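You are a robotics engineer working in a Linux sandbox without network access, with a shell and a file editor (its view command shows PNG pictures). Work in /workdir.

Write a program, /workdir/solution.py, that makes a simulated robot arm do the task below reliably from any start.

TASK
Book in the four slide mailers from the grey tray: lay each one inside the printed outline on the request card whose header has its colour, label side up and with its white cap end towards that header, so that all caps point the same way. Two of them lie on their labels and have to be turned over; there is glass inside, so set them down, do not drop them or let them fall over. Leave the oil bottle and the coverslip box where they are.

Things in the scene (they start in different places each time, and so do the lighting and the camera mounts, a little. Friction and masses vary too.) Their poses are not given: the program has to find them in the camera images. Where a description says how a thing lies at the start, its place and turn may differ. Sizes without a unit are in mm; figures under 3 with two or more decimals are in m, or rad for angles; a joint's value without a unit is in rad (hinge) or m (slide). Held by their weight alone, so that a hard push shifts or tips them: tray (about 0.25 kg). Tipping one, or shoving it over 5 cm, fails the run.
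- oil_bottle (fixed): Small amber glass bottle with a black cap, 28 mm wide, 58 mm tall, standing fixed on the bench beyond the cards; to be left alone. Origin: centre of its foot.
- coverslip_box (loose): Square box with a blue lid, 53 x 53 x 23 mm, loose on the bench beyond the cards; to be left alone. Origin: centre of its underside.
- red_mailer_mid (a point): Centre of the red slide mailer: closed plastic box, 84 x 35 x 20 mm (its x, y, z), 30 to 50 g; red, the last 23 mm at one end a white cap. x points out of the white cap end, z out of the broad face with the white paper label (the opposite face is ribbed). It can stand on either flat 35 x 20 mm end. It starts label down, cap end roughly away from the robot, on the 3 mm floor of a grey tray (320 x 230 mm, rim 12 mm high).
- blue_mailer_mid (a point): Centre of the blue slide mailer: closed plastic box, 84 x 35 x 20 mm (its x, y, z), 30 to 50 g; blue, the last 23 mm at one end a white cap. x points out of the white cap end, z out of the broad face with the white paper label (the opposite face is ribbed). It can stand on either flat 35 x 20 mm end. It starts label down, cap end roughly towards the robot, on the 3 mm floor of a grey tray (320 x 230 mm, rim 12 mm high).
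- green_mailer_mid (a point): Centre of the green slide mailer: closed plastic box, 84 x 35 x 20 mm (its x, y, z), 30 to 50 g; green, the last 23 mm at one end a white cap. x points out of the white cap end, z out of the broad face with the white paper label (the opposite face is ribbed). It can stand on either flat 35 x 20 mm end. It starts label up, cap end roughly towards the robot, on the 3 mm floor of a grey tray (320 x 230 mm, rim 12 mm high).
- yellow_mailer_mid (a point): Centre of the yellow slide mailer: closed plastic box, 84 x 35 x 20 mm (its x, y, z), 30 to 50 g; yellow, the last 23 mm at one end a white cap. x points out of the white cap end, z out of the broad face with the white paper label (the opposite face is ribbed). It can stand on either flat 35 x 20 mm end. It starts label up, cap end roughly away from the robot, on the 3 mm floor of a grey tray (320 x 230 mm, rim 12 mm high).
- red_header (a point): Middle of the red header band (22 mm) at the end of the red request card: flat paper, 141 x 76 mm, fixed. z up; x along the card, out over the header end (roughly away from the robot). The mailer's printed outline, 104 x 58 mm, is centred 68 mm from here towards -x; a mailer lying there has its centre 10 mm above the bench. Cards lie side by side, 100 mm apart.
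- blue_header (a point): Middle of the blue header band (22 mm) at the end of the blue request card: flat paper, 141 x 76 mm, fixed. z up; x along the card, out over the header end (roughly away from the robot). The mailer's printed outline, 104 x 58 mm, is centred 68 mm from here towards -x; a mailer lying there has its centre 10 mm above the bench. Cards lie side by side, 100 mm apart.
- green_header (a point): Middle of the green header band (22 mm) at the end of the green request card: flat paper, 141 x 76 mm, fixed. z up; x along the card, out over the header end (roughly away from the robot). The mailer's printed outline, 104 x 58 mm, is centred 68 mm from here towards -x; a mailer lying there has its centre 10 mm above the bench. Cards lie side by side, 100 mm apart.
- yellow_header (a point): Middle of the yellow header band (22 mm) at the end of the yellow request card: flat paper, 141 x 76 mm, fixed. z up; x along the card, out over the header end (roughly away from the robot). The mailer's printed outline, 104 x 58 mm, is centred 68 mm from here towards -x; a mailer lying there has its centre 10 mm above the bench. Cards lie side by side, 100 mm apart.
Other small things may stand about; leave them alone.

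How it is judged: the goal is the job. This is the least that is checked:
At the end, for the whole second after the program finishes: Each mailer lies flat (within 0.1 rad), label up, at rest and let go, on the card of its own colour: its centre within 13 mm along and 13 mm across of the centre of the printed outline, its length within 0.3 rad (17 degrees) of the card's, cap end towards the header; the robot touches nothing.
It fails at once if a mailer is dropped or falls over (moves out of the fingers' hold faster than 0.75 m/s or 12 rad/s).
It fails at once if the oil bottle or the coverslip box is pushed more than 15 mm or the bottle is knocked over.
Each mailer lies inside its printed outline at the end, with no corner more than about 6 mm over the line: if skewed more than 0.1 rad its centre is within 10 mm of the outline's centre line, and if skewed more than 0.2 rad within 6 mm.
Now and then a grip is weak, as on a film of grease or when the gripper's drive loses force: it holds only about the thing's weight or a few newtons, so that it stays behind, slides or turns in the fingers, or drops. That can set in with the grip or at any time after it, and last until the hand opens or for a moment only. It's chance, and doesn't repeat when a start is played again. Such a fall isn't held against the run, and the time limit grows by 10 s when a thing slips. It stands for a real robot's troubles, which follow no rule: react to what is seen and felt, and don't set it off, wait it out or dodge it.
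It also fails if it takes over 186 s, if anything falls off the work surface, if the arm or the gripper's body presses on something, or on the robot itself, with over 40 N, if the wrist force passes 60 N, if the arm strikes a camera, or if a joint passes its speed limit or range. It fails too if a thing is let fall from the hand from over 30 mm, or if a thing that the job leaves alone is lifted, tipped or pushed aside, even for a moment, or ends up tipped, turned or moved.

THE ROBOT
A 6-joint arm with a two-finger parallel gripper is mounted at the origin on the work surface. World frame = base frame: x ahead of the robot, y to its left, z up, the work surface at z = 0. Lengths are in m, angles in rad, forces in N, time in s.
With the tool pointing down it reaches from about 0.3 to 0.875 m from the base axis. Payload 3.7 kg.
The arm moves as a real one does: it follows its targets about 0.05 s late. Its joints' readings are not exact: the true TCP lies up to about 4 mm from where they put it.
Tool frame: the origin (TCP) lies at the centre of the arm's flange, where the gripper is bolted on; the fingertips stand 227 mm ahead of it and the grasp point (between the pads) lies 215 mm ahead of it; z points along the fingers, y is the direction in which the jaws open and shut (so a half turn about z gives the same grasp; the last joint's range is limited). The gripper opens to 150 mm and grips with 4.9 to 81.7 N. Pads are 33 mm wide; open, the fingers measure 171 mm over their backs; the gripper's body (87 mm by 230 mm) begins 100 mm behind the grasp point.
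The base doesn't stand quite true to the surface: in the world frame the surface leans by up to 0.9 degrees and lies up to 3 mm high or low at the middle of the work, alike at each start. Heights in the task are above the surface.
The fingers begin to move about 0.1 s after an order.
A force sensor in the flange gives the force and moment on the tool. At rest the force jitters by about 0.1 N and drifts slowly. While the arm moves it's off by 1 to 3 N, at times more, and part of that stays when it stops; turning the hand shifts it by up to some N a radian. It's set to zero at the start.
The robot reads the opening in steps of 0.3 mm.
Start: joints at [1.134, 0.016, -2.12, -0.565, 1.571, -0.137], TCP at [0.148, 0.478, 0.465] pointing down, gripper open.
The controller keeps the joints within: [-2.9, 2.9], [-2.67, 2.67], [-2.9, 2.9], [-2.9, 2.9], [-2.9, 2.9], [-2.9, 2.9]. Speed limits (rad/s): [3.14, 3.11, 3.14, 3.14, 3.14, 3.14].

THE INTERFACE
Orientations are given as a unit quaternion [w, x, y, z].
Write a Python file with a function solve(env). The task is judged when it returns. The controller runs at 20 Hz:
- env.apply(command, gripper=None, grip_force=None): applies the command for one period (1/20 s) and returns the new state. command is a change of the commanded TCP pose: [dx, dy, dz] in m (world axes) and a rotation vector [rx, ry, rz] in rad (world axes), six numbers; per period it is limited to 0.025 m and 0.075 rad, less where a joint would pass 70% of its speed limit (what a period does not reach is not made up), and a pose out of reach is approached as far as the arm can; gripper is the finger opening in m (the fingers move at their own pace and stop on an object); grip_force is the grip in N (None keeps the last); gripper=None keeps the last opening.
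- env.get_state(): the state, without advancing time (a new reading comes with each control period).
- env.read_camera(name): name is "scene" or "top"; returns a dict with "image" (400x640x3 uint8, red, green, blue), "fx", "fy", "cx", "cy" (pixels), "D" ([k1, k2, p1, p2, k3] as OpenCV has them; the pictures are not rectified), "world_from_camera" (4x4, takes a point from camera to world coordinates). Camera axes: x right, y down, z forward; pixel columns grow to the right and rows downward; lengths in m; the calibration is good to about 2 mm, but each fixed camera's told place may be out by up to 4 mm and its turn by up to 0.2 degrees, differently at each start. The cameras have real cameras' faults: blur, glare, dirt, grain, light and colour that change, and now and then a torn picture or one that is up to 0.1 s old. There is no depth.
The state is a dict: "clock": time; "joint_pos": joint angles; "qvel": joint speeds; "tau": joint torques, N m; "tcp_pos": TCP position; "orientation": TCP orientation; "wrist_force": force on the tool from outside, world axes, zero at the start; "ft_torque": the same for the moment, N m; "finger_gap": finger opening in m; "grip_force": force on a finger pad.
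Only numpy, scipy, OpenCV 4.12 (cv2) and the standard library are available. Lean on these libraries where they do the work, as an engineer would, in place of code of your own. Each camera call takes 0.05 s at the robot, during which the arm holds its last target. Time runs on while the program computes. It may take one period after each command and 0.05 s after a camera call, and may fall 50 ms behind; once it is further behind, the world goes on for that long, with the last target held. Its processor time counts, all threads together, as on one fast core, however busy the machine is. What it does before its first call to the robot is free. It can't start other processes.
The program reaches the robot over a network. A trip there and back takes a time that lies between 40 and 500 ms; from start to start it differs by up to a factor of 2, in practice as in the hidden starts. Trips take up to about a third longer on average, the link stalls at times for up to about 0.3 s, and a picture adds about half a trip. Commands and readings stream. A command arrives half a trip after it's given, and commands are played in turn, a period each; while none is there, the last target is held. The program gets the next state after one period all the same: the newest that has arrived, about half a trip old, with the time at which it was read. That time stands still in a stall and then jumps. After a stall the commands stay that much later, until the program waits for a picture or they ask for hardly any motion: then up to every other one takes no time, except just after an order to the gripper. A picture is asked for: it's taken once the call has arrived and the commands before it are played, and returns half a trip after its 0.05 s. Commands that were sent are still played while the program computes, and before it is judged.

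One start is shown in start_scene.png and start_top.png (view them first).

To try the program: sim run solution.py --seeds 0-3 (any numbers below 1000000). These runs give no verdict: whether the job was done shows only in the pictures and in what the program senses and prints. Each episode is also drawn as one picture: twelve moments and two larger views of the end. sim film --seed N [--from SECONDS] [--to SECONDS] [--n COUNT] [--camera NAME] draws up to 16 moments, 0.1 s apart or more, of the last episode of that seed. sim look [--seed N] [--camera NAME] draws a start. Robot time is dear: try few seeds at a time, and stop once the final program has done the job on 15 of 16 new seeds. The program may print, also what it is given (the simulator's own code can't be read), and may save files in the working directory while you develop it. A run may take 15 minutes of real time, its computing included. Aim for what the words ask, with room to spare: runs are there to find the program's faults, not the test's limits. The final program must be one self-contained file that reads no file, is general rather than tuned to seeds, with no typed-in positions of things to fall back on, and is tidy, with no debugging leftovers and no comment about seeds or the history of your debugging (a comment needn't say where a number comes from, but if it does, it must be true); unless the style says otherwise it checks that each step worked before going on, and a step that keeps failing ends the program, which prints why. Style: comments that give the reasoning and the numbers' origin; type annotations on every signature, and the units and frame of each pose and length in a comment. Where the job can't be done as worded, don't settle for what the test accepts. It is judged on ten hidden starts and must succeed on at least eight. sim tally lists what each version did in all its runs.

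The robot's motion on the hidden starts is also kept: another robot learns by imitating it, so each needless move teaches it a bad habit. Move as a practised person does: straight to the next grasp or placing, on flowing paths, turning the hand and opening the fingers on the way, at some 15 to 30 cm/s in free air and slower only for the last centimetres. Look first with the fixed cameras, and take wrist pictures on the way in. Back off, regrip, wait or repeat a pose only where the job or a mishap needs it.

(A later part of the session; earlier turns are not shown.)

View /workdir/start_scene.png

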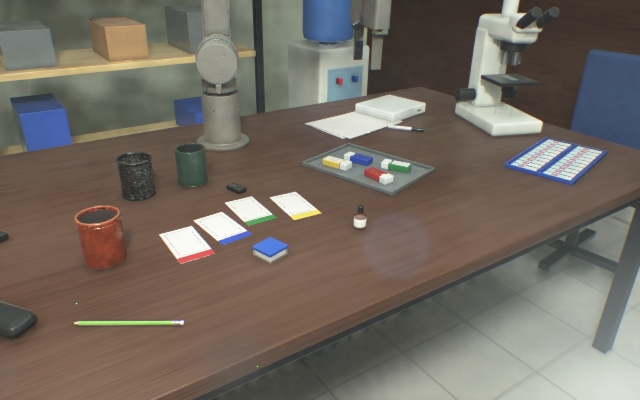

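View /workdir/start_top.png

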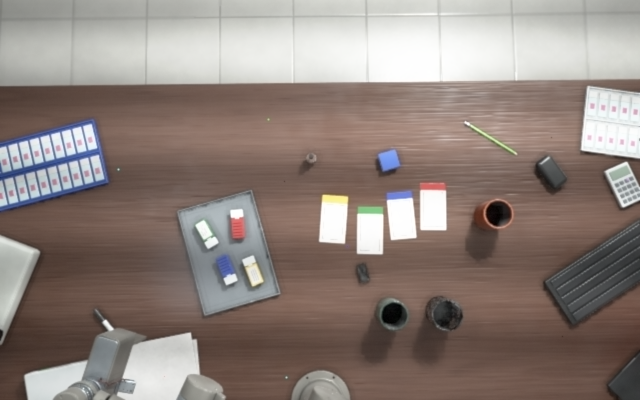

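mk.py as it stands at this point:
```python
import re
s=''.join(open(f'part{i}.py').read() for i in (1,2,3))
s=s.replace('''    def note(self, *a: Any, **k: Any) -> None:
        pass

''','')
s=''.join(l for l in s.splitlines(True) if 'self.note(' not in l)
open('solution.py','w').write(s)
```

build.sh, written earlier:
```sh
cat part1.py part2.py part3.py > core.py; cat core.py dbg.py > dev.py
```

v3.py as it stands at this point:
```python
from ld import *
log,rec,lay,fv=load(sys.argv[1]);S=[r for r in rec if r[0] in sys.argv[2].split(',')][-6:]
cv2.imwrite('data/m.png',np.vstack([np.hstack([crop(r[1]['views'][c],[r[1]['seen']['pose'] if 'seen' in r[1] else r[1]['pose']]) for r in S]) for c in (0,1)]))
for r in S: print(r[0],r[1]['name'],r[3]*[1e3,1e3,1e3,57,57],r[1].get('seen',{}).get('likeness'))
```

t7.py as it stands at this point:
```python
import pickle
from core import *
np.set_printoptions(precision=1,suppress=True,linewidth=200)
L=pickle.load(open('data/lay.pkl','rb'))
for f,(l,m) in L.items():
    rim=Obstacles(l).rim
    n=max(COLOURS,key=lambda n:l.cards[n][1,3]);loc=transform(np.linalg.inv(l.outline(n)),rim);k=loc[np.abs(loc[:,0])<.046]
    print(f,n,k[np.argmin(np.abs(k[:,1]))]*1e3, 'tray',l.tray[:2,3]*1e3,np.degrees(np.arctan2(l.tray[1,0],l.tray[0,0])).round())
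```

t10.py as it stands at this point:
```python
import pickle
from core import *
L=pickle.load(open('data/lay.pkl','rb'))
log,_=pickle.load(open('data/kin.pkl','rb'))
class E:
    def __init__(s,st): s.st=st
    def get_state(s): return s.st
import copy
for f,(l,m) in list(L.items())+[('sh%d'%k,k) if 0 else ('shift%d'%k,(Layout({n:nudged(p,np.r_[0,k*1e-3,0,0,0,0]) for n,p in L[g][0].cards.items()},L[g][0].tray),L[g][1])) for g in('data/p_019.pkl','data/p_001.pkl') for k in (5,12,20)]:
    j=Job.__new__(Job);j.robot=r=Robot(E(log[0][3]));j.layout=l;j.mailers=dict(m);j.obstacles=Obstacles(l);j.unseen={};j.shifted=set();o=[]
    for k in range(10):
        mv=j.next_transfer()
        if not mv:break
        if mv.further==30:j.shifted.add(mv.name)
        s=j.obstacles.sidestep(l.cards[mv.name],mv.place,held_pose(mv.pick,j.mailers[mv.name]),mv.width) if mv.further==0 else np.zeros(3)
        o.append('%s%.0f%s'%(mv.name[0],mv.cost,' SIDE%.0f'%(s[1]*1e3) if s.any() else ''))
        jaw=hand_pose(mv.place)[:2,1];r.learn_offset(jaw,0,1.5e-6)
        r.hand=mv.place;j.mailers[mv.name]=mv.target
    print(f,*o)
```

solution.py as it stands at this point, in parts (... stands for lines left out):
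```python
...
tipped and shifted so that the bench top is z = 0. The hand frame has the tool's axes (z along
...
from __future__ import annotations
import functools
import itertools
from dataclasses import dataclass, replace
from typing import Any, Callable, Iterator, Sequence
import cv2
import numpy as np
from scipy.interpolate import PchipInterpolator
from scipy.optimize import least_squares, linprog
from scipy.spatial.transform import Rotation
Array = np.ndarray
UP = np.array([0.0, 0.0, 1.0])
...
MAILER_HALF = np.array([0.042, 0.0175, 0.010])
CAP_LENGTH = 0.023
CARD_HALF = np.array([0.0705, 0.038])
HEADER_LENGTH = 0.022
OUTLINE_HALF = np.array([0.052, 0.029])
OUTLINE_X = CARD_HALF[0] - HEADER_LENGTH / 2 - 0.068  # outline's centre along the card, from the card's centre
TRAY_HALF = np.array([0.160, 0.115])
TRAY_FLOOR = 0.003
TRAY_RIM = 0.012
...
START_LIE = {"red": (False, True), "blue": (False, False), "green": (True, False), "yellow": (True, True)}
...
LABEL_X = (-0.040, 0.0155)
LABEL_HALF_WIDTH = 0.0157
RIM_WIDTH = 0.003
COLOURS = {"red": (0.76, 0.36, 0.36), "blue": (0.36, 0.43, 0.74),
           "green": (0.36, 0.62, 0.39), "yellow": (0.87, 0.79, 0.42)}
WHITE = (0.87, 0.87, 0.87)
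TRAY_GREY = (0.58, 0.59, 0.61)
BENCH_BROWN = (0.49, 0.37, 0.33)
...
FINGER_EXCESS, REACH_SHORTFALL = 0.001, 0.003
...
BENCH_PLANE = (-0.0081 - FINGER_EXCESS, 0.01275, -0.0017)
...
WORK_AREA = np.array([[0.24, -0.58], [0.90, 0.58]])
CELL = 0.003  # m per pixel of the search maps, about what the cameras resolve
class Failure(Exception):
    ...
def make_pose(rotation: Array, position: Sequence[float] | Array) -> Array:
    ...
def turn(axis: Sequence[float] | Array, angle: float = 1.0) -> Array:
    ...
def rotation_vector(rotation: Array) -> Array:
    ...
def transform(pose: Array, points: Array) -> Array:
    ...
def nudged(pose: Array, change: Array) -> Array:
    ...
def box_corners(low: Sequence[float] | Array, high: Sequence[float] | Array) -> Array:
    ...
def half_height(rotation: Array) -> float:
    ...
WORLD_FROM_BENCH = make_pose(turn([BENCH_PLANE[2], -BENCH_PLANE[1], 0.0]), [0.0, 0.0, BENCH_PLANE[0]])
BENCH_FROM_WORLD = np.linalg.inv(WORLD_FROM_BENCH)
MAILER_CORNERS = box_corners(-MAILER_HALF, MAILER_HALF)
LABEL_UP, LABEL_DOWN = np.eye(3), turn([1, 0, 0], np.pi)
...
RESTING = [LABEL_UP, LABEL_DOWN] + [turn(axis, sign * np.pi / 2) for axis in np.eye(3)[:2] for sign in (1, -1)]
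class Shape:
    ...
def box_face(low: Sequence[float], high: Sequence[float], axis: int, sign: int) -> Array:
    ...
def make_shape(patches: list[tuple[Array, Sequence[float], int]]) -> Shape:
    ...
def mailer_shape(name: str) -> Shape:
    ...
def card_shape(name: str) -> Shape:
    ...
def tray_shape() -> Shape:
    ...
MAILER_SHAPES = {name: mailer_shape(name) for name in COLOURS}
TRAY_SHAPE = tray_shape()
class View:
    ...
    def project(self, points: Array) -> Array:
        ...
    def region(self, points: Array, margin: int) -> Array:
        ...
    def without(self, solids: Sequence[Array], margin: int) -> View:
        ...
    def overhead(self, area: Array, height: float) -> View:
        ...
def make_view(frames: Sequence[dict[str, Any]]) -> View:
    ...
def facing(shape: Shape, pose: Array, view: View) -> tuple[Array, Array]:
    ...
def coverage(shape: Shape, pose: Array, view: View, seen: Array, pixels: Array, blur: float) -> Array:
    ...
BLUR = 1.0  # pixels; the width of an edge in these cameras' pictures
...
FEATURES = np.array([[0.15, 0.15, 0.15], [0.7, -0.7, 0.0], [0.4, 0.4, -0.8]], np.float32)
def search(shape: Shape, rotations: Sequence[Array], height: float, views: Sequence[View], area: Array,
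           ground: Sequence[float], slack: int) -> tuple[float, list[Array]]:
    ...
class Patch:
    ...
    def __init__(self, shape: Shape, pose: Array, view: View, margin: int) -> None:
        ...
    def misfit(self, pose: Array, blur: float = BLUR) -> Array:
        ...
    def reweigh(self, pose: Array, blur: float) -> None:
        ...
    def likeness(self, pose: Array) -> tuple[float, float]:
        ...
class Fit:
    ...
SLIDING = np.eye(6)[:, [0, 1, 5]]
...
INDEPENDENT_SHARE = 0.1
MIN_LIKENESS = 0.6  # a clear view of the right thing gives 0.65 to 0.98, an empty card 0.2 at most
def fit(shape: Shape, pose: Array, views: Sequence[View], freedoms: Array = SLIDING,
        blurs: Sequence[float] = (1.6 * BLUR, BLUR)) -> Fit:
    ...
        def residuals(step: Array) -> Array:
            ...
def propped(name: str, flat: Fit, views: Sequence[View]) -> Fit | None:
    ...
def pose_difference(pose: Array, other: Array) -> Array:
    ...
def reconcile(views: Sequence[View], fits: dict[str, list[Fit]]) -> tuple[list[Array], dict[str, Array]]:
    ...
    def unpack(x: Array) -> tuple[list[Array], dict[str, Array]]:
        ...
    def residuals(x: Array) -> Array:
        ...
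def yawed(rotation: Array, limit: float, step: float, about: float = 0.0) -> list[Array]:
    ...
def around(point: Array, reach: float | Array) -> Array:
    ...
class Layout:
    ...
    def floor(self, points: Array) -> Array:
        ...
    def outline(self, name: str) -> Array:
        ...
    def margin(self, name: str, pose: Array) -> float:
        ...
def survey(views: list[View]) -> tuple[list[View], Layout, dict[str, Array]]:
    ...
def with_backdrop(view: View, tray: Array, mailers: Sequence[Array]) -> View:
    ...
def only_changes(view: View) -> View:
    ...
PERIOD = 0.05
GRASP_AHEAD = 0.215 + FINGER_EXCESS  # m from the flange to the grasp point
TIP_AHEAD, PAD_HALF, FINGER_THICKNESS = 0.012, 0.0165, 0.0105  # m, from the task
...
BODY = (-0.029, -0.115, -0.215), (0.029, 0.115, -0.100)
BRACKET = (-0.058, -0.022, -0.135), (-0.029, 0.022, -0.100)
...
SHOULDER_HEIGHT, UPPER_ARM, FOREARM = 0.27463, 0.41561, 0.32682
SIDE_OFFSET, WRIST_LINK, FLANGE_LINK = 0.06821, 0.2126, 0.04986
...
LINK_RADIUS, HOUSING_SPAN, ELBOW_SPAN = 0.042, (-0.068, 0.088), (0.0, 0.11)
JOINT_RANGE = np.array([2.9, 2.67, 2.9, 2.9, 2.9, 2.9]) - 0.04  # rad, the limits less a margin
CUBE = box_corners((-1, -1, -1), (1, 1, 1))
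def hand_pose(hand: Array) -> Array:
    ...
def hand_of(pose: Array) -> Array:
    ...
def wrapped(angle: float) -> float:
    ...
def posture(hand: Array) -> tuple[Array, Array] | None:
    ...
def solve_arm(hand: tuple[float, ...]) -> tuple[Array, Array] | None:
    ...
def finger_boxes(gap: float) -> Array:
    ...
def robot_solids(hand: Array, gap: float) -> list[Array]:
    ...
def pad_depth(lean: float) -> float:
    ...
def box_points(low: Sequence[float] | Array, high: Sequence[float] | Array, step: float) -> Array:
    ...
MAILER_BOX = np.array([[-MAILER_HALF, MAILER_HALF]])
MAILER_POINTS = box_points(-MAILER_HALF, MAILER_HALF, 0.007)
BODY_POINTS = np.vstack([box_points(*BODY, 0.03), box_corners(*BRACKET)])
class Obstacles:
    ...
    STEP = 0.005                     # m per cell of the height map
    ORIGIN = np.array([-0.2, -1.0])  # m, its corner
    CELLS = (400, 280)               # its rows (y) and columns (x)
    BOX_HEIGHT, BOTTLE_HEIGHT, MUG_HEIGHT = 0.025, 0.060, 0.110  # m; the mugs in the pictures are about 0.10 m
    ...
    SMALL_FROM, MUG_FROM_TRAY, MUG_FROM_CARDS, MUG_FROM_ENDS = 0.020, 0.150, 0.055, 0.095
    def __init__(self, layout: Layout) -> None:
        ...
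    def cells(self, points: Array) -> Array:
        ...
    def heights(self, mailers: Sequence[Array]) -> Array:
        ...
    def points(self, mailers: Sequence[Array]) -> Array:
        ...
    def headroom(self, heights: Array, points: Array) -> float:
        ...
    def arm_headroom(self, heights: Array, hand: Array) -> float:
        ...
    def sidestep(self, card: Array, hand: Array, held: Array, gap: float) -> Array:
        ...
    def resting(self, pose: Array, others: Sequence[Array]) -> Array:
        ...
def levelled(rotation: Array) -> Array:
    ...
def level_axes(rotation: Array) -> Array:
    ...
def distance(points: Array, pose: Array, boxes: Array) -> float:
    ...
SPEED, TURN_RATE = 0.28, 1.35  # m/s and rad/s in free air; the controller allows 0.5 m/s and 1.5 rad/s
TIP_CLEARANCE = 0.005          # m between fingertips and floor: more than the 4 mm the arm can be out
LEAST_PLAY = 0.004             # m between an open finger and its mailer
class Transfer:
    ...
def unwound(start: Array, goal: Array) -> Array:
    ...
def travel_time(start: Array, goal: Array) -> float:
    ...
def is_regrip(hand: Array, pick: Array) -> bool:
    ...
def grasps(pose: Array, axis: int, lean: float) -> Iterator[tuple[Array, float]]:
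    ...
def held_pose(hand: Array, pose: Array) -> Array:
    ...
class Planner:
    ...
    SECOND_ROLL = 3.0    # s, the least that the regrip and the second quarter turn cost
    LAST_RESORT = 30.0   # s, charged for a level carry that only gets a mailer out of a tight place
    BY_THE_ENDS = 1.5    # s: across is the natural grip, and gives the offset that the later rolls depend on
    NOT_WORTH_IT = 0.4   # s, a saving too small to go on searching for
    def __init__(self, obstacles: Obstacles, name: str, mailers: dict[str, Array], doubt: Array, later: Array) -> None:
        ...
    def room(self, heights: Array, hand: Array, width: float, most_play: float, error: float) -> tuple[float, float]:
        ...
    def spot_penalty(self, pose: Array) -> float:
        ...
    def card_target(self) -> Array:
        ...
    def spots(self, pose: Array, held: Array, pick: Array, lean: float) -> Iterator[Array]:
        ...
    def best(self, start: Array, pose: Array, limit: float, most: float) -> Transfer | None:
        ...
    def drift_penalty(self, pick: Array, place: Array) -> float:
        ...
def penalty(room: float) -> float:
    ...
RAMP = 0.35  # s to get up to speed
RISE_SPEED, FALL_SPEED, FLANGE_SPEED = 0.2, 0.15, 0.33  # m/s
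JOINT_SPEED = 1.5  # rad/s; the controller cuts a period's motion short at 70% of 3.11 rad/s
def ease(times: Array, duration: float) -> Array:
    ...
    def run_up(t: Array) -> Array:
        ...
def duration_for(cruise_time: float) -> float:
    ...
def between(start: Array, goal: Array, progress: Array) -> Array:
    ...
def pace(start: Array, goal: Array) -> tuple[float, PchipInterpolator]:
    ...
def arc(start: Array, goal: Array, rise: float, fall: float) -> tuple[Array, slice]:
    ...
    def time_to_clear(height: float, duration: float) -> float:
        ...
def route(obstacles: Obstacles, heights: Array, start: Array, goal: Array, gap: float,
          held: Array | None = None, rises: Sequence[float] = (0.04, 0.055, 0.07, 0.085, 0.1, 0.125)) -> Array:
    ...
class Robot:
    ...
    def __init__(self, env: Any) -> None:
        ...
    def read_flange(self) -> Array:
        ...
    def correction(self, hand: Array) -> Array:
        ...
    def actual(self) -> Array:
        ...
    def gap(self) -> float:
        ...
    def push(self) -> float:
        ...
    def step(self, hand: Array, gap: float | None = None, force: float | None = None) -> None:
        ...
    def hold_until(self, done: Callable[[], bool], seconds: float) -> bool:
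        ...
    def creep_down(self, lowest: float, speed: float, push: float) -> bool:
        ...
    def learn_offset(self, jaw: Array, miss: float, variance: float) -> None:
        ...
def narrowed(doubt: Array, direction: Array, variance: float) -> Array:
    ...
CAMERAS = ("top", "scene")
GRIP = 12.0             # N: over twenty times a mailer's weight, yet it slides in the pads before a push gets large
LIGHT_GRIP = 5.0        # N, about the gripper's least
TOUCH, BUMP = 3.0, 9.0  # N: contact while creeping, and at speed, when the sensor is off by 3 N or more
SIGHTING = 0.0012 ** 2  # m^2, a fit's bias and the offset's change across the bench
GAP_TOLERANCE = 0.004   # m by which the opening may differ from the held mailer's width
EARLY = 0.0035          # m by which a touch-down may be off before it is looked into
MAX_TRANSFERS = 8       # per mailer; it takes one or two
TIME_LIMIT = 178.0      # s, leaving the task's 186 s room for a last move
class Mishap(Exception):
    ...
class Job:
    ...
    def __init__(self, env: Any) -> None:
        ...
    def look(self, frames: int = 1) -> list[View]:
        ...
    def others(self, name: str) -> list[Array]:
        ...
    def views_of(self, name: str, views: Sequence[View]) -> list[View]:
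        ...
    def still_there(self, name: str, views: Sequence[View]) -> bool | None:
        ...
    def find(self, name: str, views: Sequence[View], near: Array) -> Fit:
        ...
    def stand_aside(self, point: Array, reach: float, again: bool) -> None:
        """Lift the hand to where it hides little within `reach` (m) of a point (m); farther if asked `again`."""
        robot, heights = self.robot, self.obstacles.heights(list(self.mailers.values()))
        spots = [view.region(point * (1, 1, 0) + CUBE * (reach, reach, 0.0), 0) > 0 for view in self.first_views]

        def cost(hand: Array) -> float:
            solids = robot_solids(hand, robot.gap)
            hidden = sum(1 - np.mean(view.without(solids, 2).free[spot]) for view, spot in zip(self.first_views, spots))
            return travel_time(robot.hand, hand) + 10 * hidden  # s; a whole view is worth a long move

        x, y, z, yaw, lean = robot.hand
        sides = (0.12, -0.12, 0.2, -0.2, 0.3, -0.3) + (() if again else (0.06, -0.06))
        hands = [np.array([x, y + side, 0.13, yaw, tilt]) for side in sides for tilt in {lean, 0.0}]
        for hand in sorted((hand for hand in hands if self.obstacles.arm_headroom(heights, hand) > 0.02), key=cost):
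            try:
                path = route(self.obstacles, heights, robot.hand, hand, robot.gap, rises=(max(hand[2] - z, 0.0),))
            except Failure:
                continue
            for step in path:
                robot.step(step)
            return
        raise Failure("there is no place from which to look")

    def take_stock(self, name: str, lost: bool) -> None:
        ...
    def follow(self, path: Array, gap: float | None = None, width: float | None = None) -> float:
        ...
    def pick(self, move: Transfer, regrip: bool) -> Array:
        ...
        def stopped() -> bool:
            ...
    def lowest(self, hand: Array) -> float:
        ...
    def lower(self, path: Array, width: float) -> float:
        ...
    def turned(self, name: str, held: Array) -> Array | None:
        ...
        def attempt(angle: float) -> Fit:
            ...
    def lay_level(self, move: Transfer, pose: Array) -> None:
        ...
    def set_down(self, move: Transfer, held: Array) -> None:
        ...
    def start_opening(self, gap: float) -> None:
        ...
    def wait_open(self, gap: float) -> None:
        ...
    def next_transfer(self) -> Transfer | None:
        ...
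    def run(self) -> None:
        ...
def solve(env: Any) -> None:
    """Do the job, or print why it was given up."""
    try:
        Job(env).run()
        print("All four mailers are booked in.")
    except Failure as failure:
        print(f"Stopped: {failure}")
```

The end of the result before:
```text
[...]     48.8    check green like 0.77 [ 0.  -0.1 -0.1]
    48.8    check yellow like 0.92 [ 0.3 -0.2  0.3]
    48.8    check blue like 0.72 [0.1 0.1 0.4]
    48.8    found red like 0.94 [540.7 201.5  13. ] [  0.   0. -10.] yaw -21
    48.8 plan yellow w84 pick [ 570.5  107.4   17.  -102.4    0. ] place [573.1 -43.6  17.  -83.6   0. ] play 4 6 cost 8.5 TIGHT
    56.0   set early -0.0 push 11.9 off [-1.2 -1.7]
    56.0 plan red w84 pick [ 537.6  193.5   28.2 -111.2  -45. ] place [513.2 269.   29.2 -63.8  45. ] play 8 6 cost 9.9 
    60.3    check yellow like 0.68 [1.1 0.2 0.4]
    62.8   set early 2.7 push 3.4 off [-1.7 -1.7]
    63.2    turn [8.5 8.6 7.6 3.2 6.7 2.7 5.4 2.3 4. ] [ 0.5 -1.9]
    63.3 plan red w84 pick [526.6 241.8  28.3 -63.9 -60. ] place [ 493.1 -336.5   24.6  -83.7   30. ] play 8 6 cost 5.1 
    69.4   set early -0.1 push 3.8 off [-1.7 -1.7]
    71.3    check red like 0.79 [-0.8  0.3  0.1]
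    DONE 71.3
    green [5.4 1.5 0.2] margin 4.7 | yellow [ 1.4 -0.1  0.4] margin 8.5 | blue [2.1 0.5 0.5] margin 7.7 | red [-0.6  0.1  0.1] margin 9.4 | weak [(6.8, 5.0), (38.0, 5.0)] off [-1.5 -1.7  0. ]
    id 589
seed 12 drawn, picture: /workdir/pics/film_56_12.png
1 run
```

```bash
cd /workdir; python - <<'EOF'
s=open('part3.py').read()
a='''        Job(env).run()
        print("All four mailers are booked in.")
'''
b='''        job = Job(env)
        job.run()
        print("Booked in, each seen this far inside its outline:",
              ", ".join(f"{name} {1000 * job.layout.margin(name, pose):.0f} mm" for name, pose in job.mailers.items()))
'''
assert a in s
open('part3.py','w').write(s.replace(a,b))
EOF
sh build.sh; python mk.py; awk 'length>120' solution.py; sim run solution.py --seeds 100-103
cat > ends.py <<'EOF'
import sys,glob,os,cv2,numpy as np
rows=[]
for s in sys.argv[1:]:
    im=cv2.imread(max(glob.glob(f'pics/film_*_{s}.png'),key=os.path.getmtime))
    a=cv2.resize(im[820:1000,120:520],None,fx=2.4,fy=2.4,interpolation=cv2.INTER_CUBIC);b=cv2.resize(im[840:1020,640:1040],None,fx=2.4,fy=2.4,interpolation=cv2.INTER_CUBIC)
    r=np.hstack([a,b]);cv2.putText(r,s,(8,28),0,1,(0,255,255),2);rows.append(r)
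cv2.imwrite('data/m.png',np.vstack(rows))
EOF
python ends.py 100 101 102 103; sim tally | tail -1
```

View /workdir/data/m.png

```text
seed 100: ran (46.98 s, 1.82 s of it while the program computed)
  peaks (forces smoothed over 0.04 s; joint_speed as a share of its limit): {'wrist_N': 12.96, 'joint_speed': 0.49}
  printed:
    Booked in, each seen this far inside its outline: red 10 mm, blue 8 mm, green 7 mm, yellow 10 mm
seed 101: ran (44.68 s, 2.15 s of it while the program computed)
  peaks (forces smoothed over 0.04 s; joint_speed as a share of its limit): {'wrist_N': 17.18, 'joint_speed': 0.48}
  printed:
    Booked in, each seen this far inside its outline: red 10 mm, blue 10 mm, green 9 mm, yellow 9 mm
seed 102: ran (41.94 s, 2.06 s of it while the program computed)
  peaks (forces smoothed over 0.04 s; joint_speed as a share of its limit): {'wrist_N': 11.87, 'joint_speed': 0.48}
  printed:
    Booked in, each seen this far inside its outline: red 9 mm, blue 9 mm, green 9 mm, yellow 10 mm
seed 103: ran (43.09 s, 2.27 s of it while the program computed)
  peaks (forces smoothed over 0.04 s; joint_speed as a share of its limit): {'wrist_N': 13.83, 'joint_speed': 0.48}
  printed:
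    Booked in, each seen this far inside its outline: red 9 mm, blue 9 mm, green 7 mm, yellow 7 mm
seed 100 drawn, picture: /workdir/pics/film_60_100.png
seed 101 drawn, picture: /workdir/pics/film_60_101.png
seed 102 drawn, picture: /workdir/pics/film_60_102.png
seed 103 drawn, picture: /workdir/pics/film_60_103.png
4 run
version 17, solution.py as it stands: 4 runs, on seeds 100-103; peak wrist force 17 N, highest fall 0 mm, largest shift of a thing to be left alone 0 mm
```

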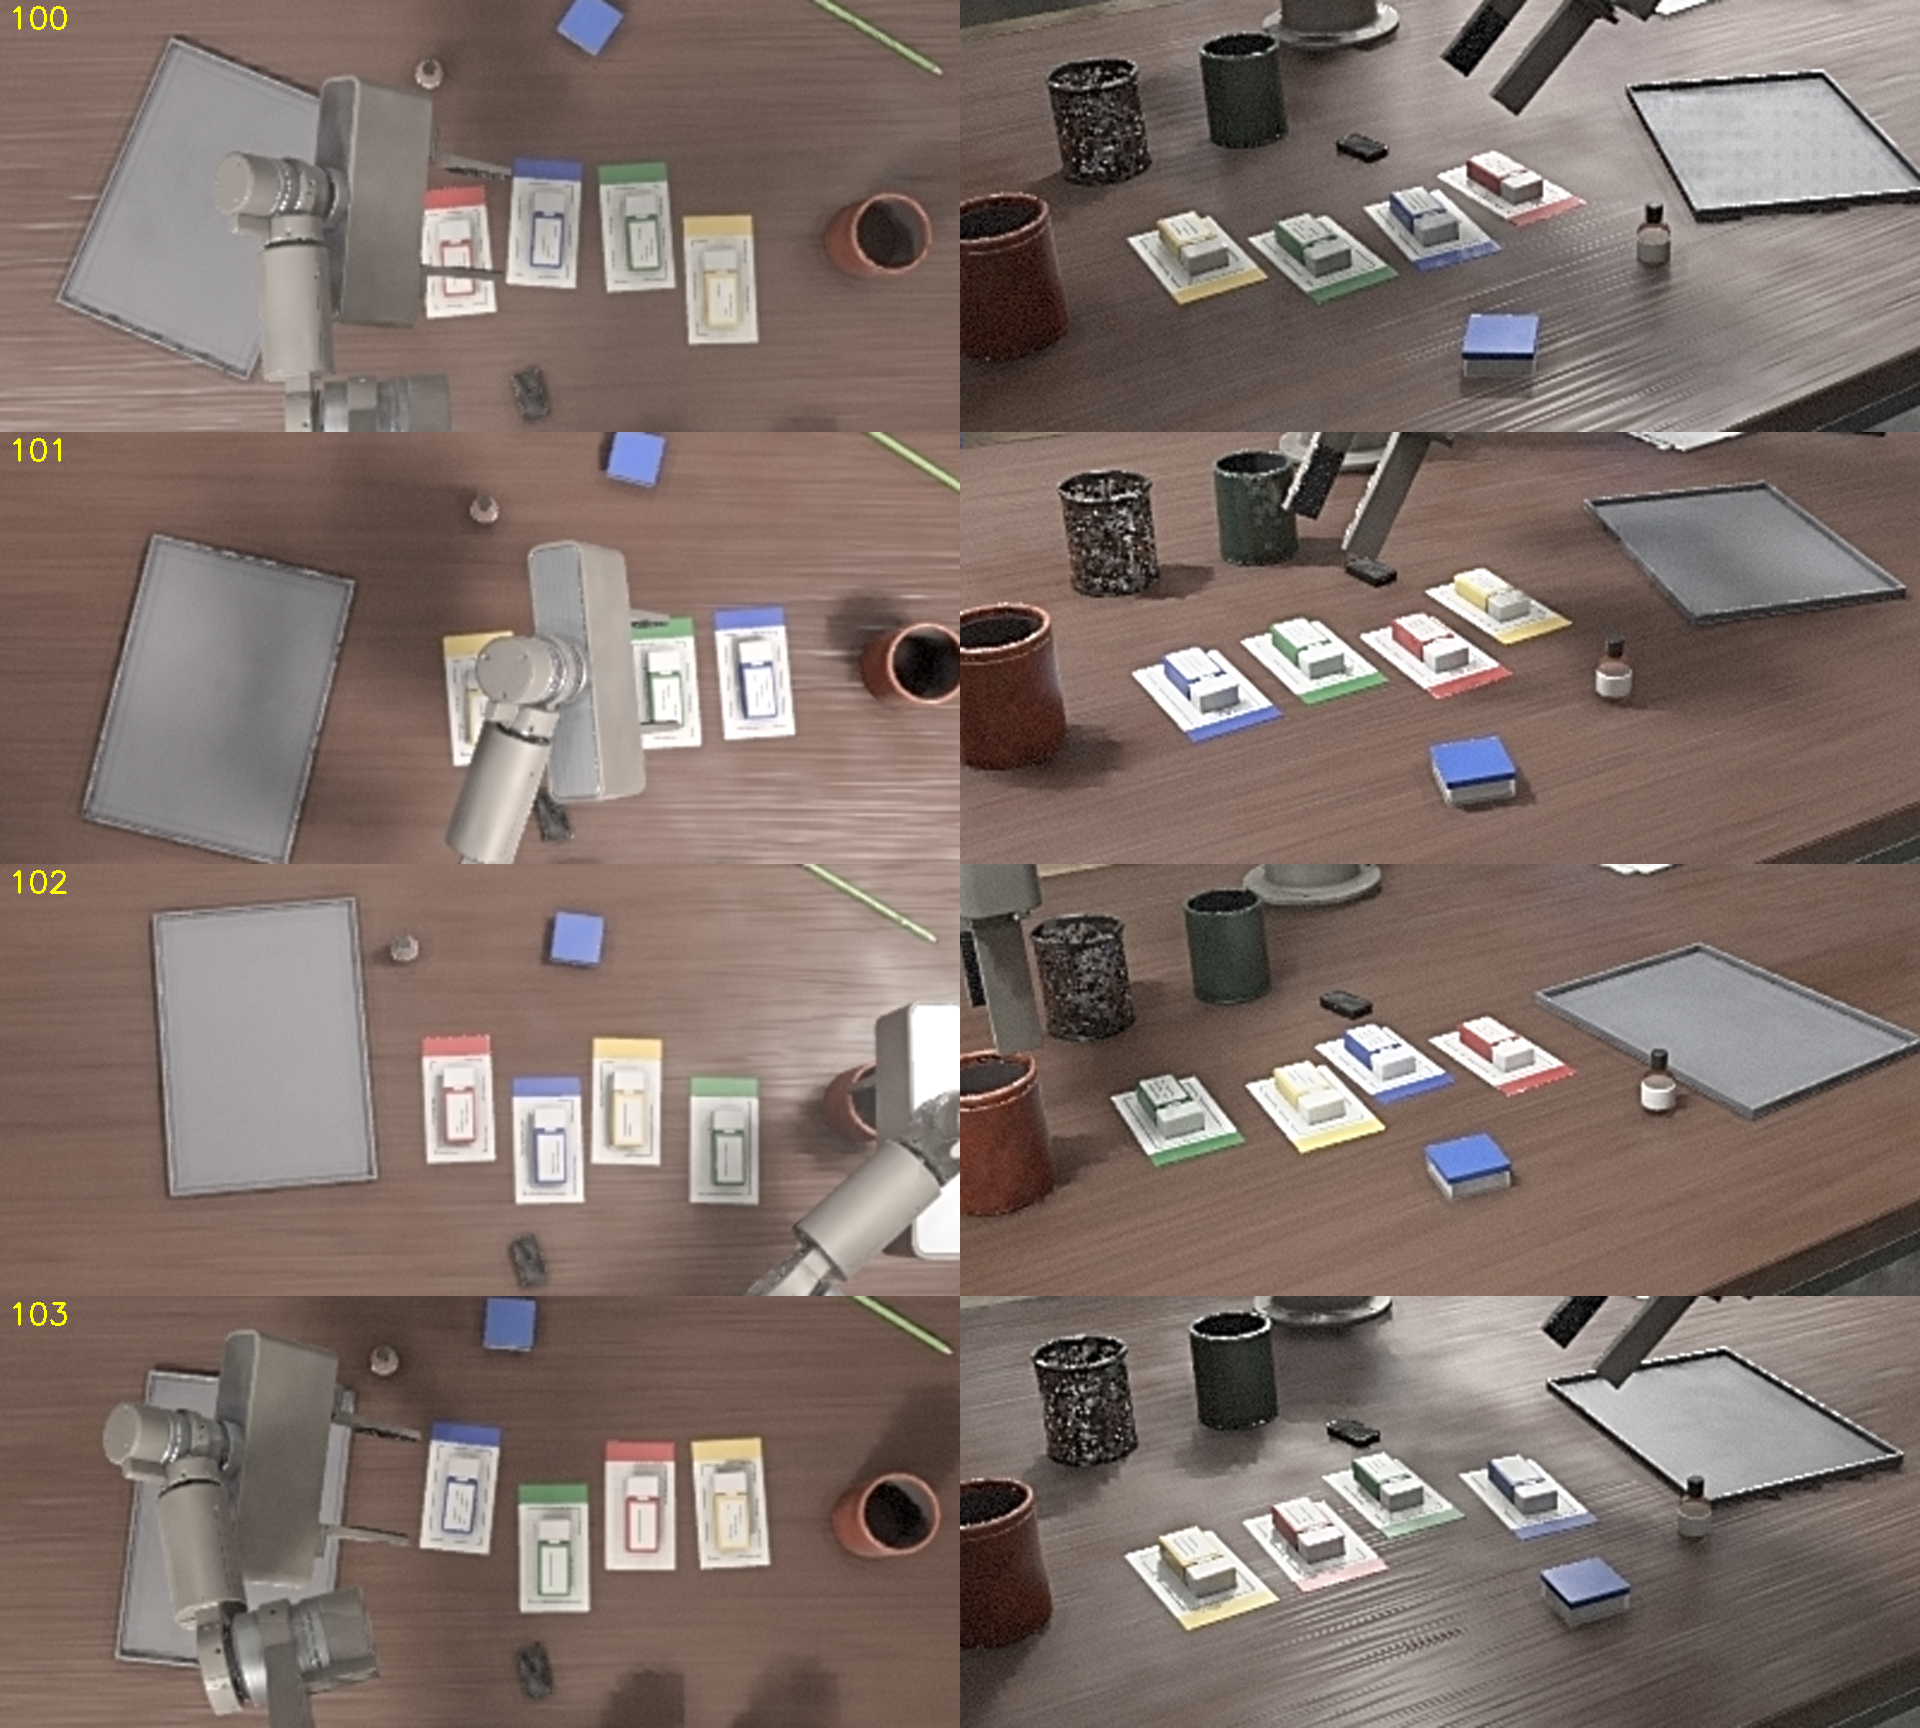

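```bash
cd /workdir; python - <<'EOF'
s=open('part3.py').read()
a='''        for hand in sorted((hand for hand in hands if self.obstacles.arm_headroom(heights, hand) > 0.02), key=cost):
'''
b='''        fingers = np.vstack([box_corners(*box) for box in finger_boxes(robot.gap)])
        hands = [hand for hand in hands if self.obstacles.arm_headroom(heights, hand) > 0.02
                 and self.obstacles.headroom(heights, transform(hand_pose(hand), fingers)) > 0.02]
        for hand in sorted(hands, key=cost):
'''
assert a in s
open('part3.py','w').write(s.replace(a,b))
EOF
sh build.sh; python mk.py; awk 'length>120' solution.py
cat > t11.py <<'EOF'
import pickle,glob,collections
from core import *
L=pickle.load(open('data/lay.pkl','rb'));log,_=pickle.load(open('data/kin.pkl','rb'))
V=[View(**v) for v in pickle.load(open('data/run_589.pkl','rb'))[3]]
class E:
    def __init__(s,st): s.st=st
    def get_state(s): return s.st
C=collections.Counter();low=1
for f,(l,m) in L.items():
    j=Job.__new__(Job);j.robot=r=Robot(E(dict(log[0][3],finger_gap=.096)));j.layout=l;j.mailers=dict(m);j.obstacles=O=Obstacles(l);j.unseen={};j.shifted=set();j.first_views=V
    for k in range(10):
        mv=j.next_transfer()
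        if not mv:break
        for h,pt in ((mv.pick,mv.pick),((mv.pick+unwound(mv.pick,mv.place))/2+[0,0,.04,0,0],None),(mv.place,mv.place)):
            if posture(h) is None: continue
            for again in (0,1):
                P=[];r.hand=h.copy();r.step=P.append
                try: j.stand_aside(h[:3],.05,again);C[round(P[-1][1]-h[1],2)]+=1
                except Failure as e: C[str(e)]+=1
        r.hand=mv.place;j.mailers[mv.name]=mv.target
print(C)
EOF
OMP_NUM_THREADS=1 python t11.py
```

```text
Counter({np.float64(0.12): 385, np.float64(-0.12): 184, np.float64(0.2): 137, np.float64(-0.2): 55, np.float64(-0.3): 34, np.float64(0.06): 28, np.float64(-0.06): 23, np.float64(0.3): 18})
```

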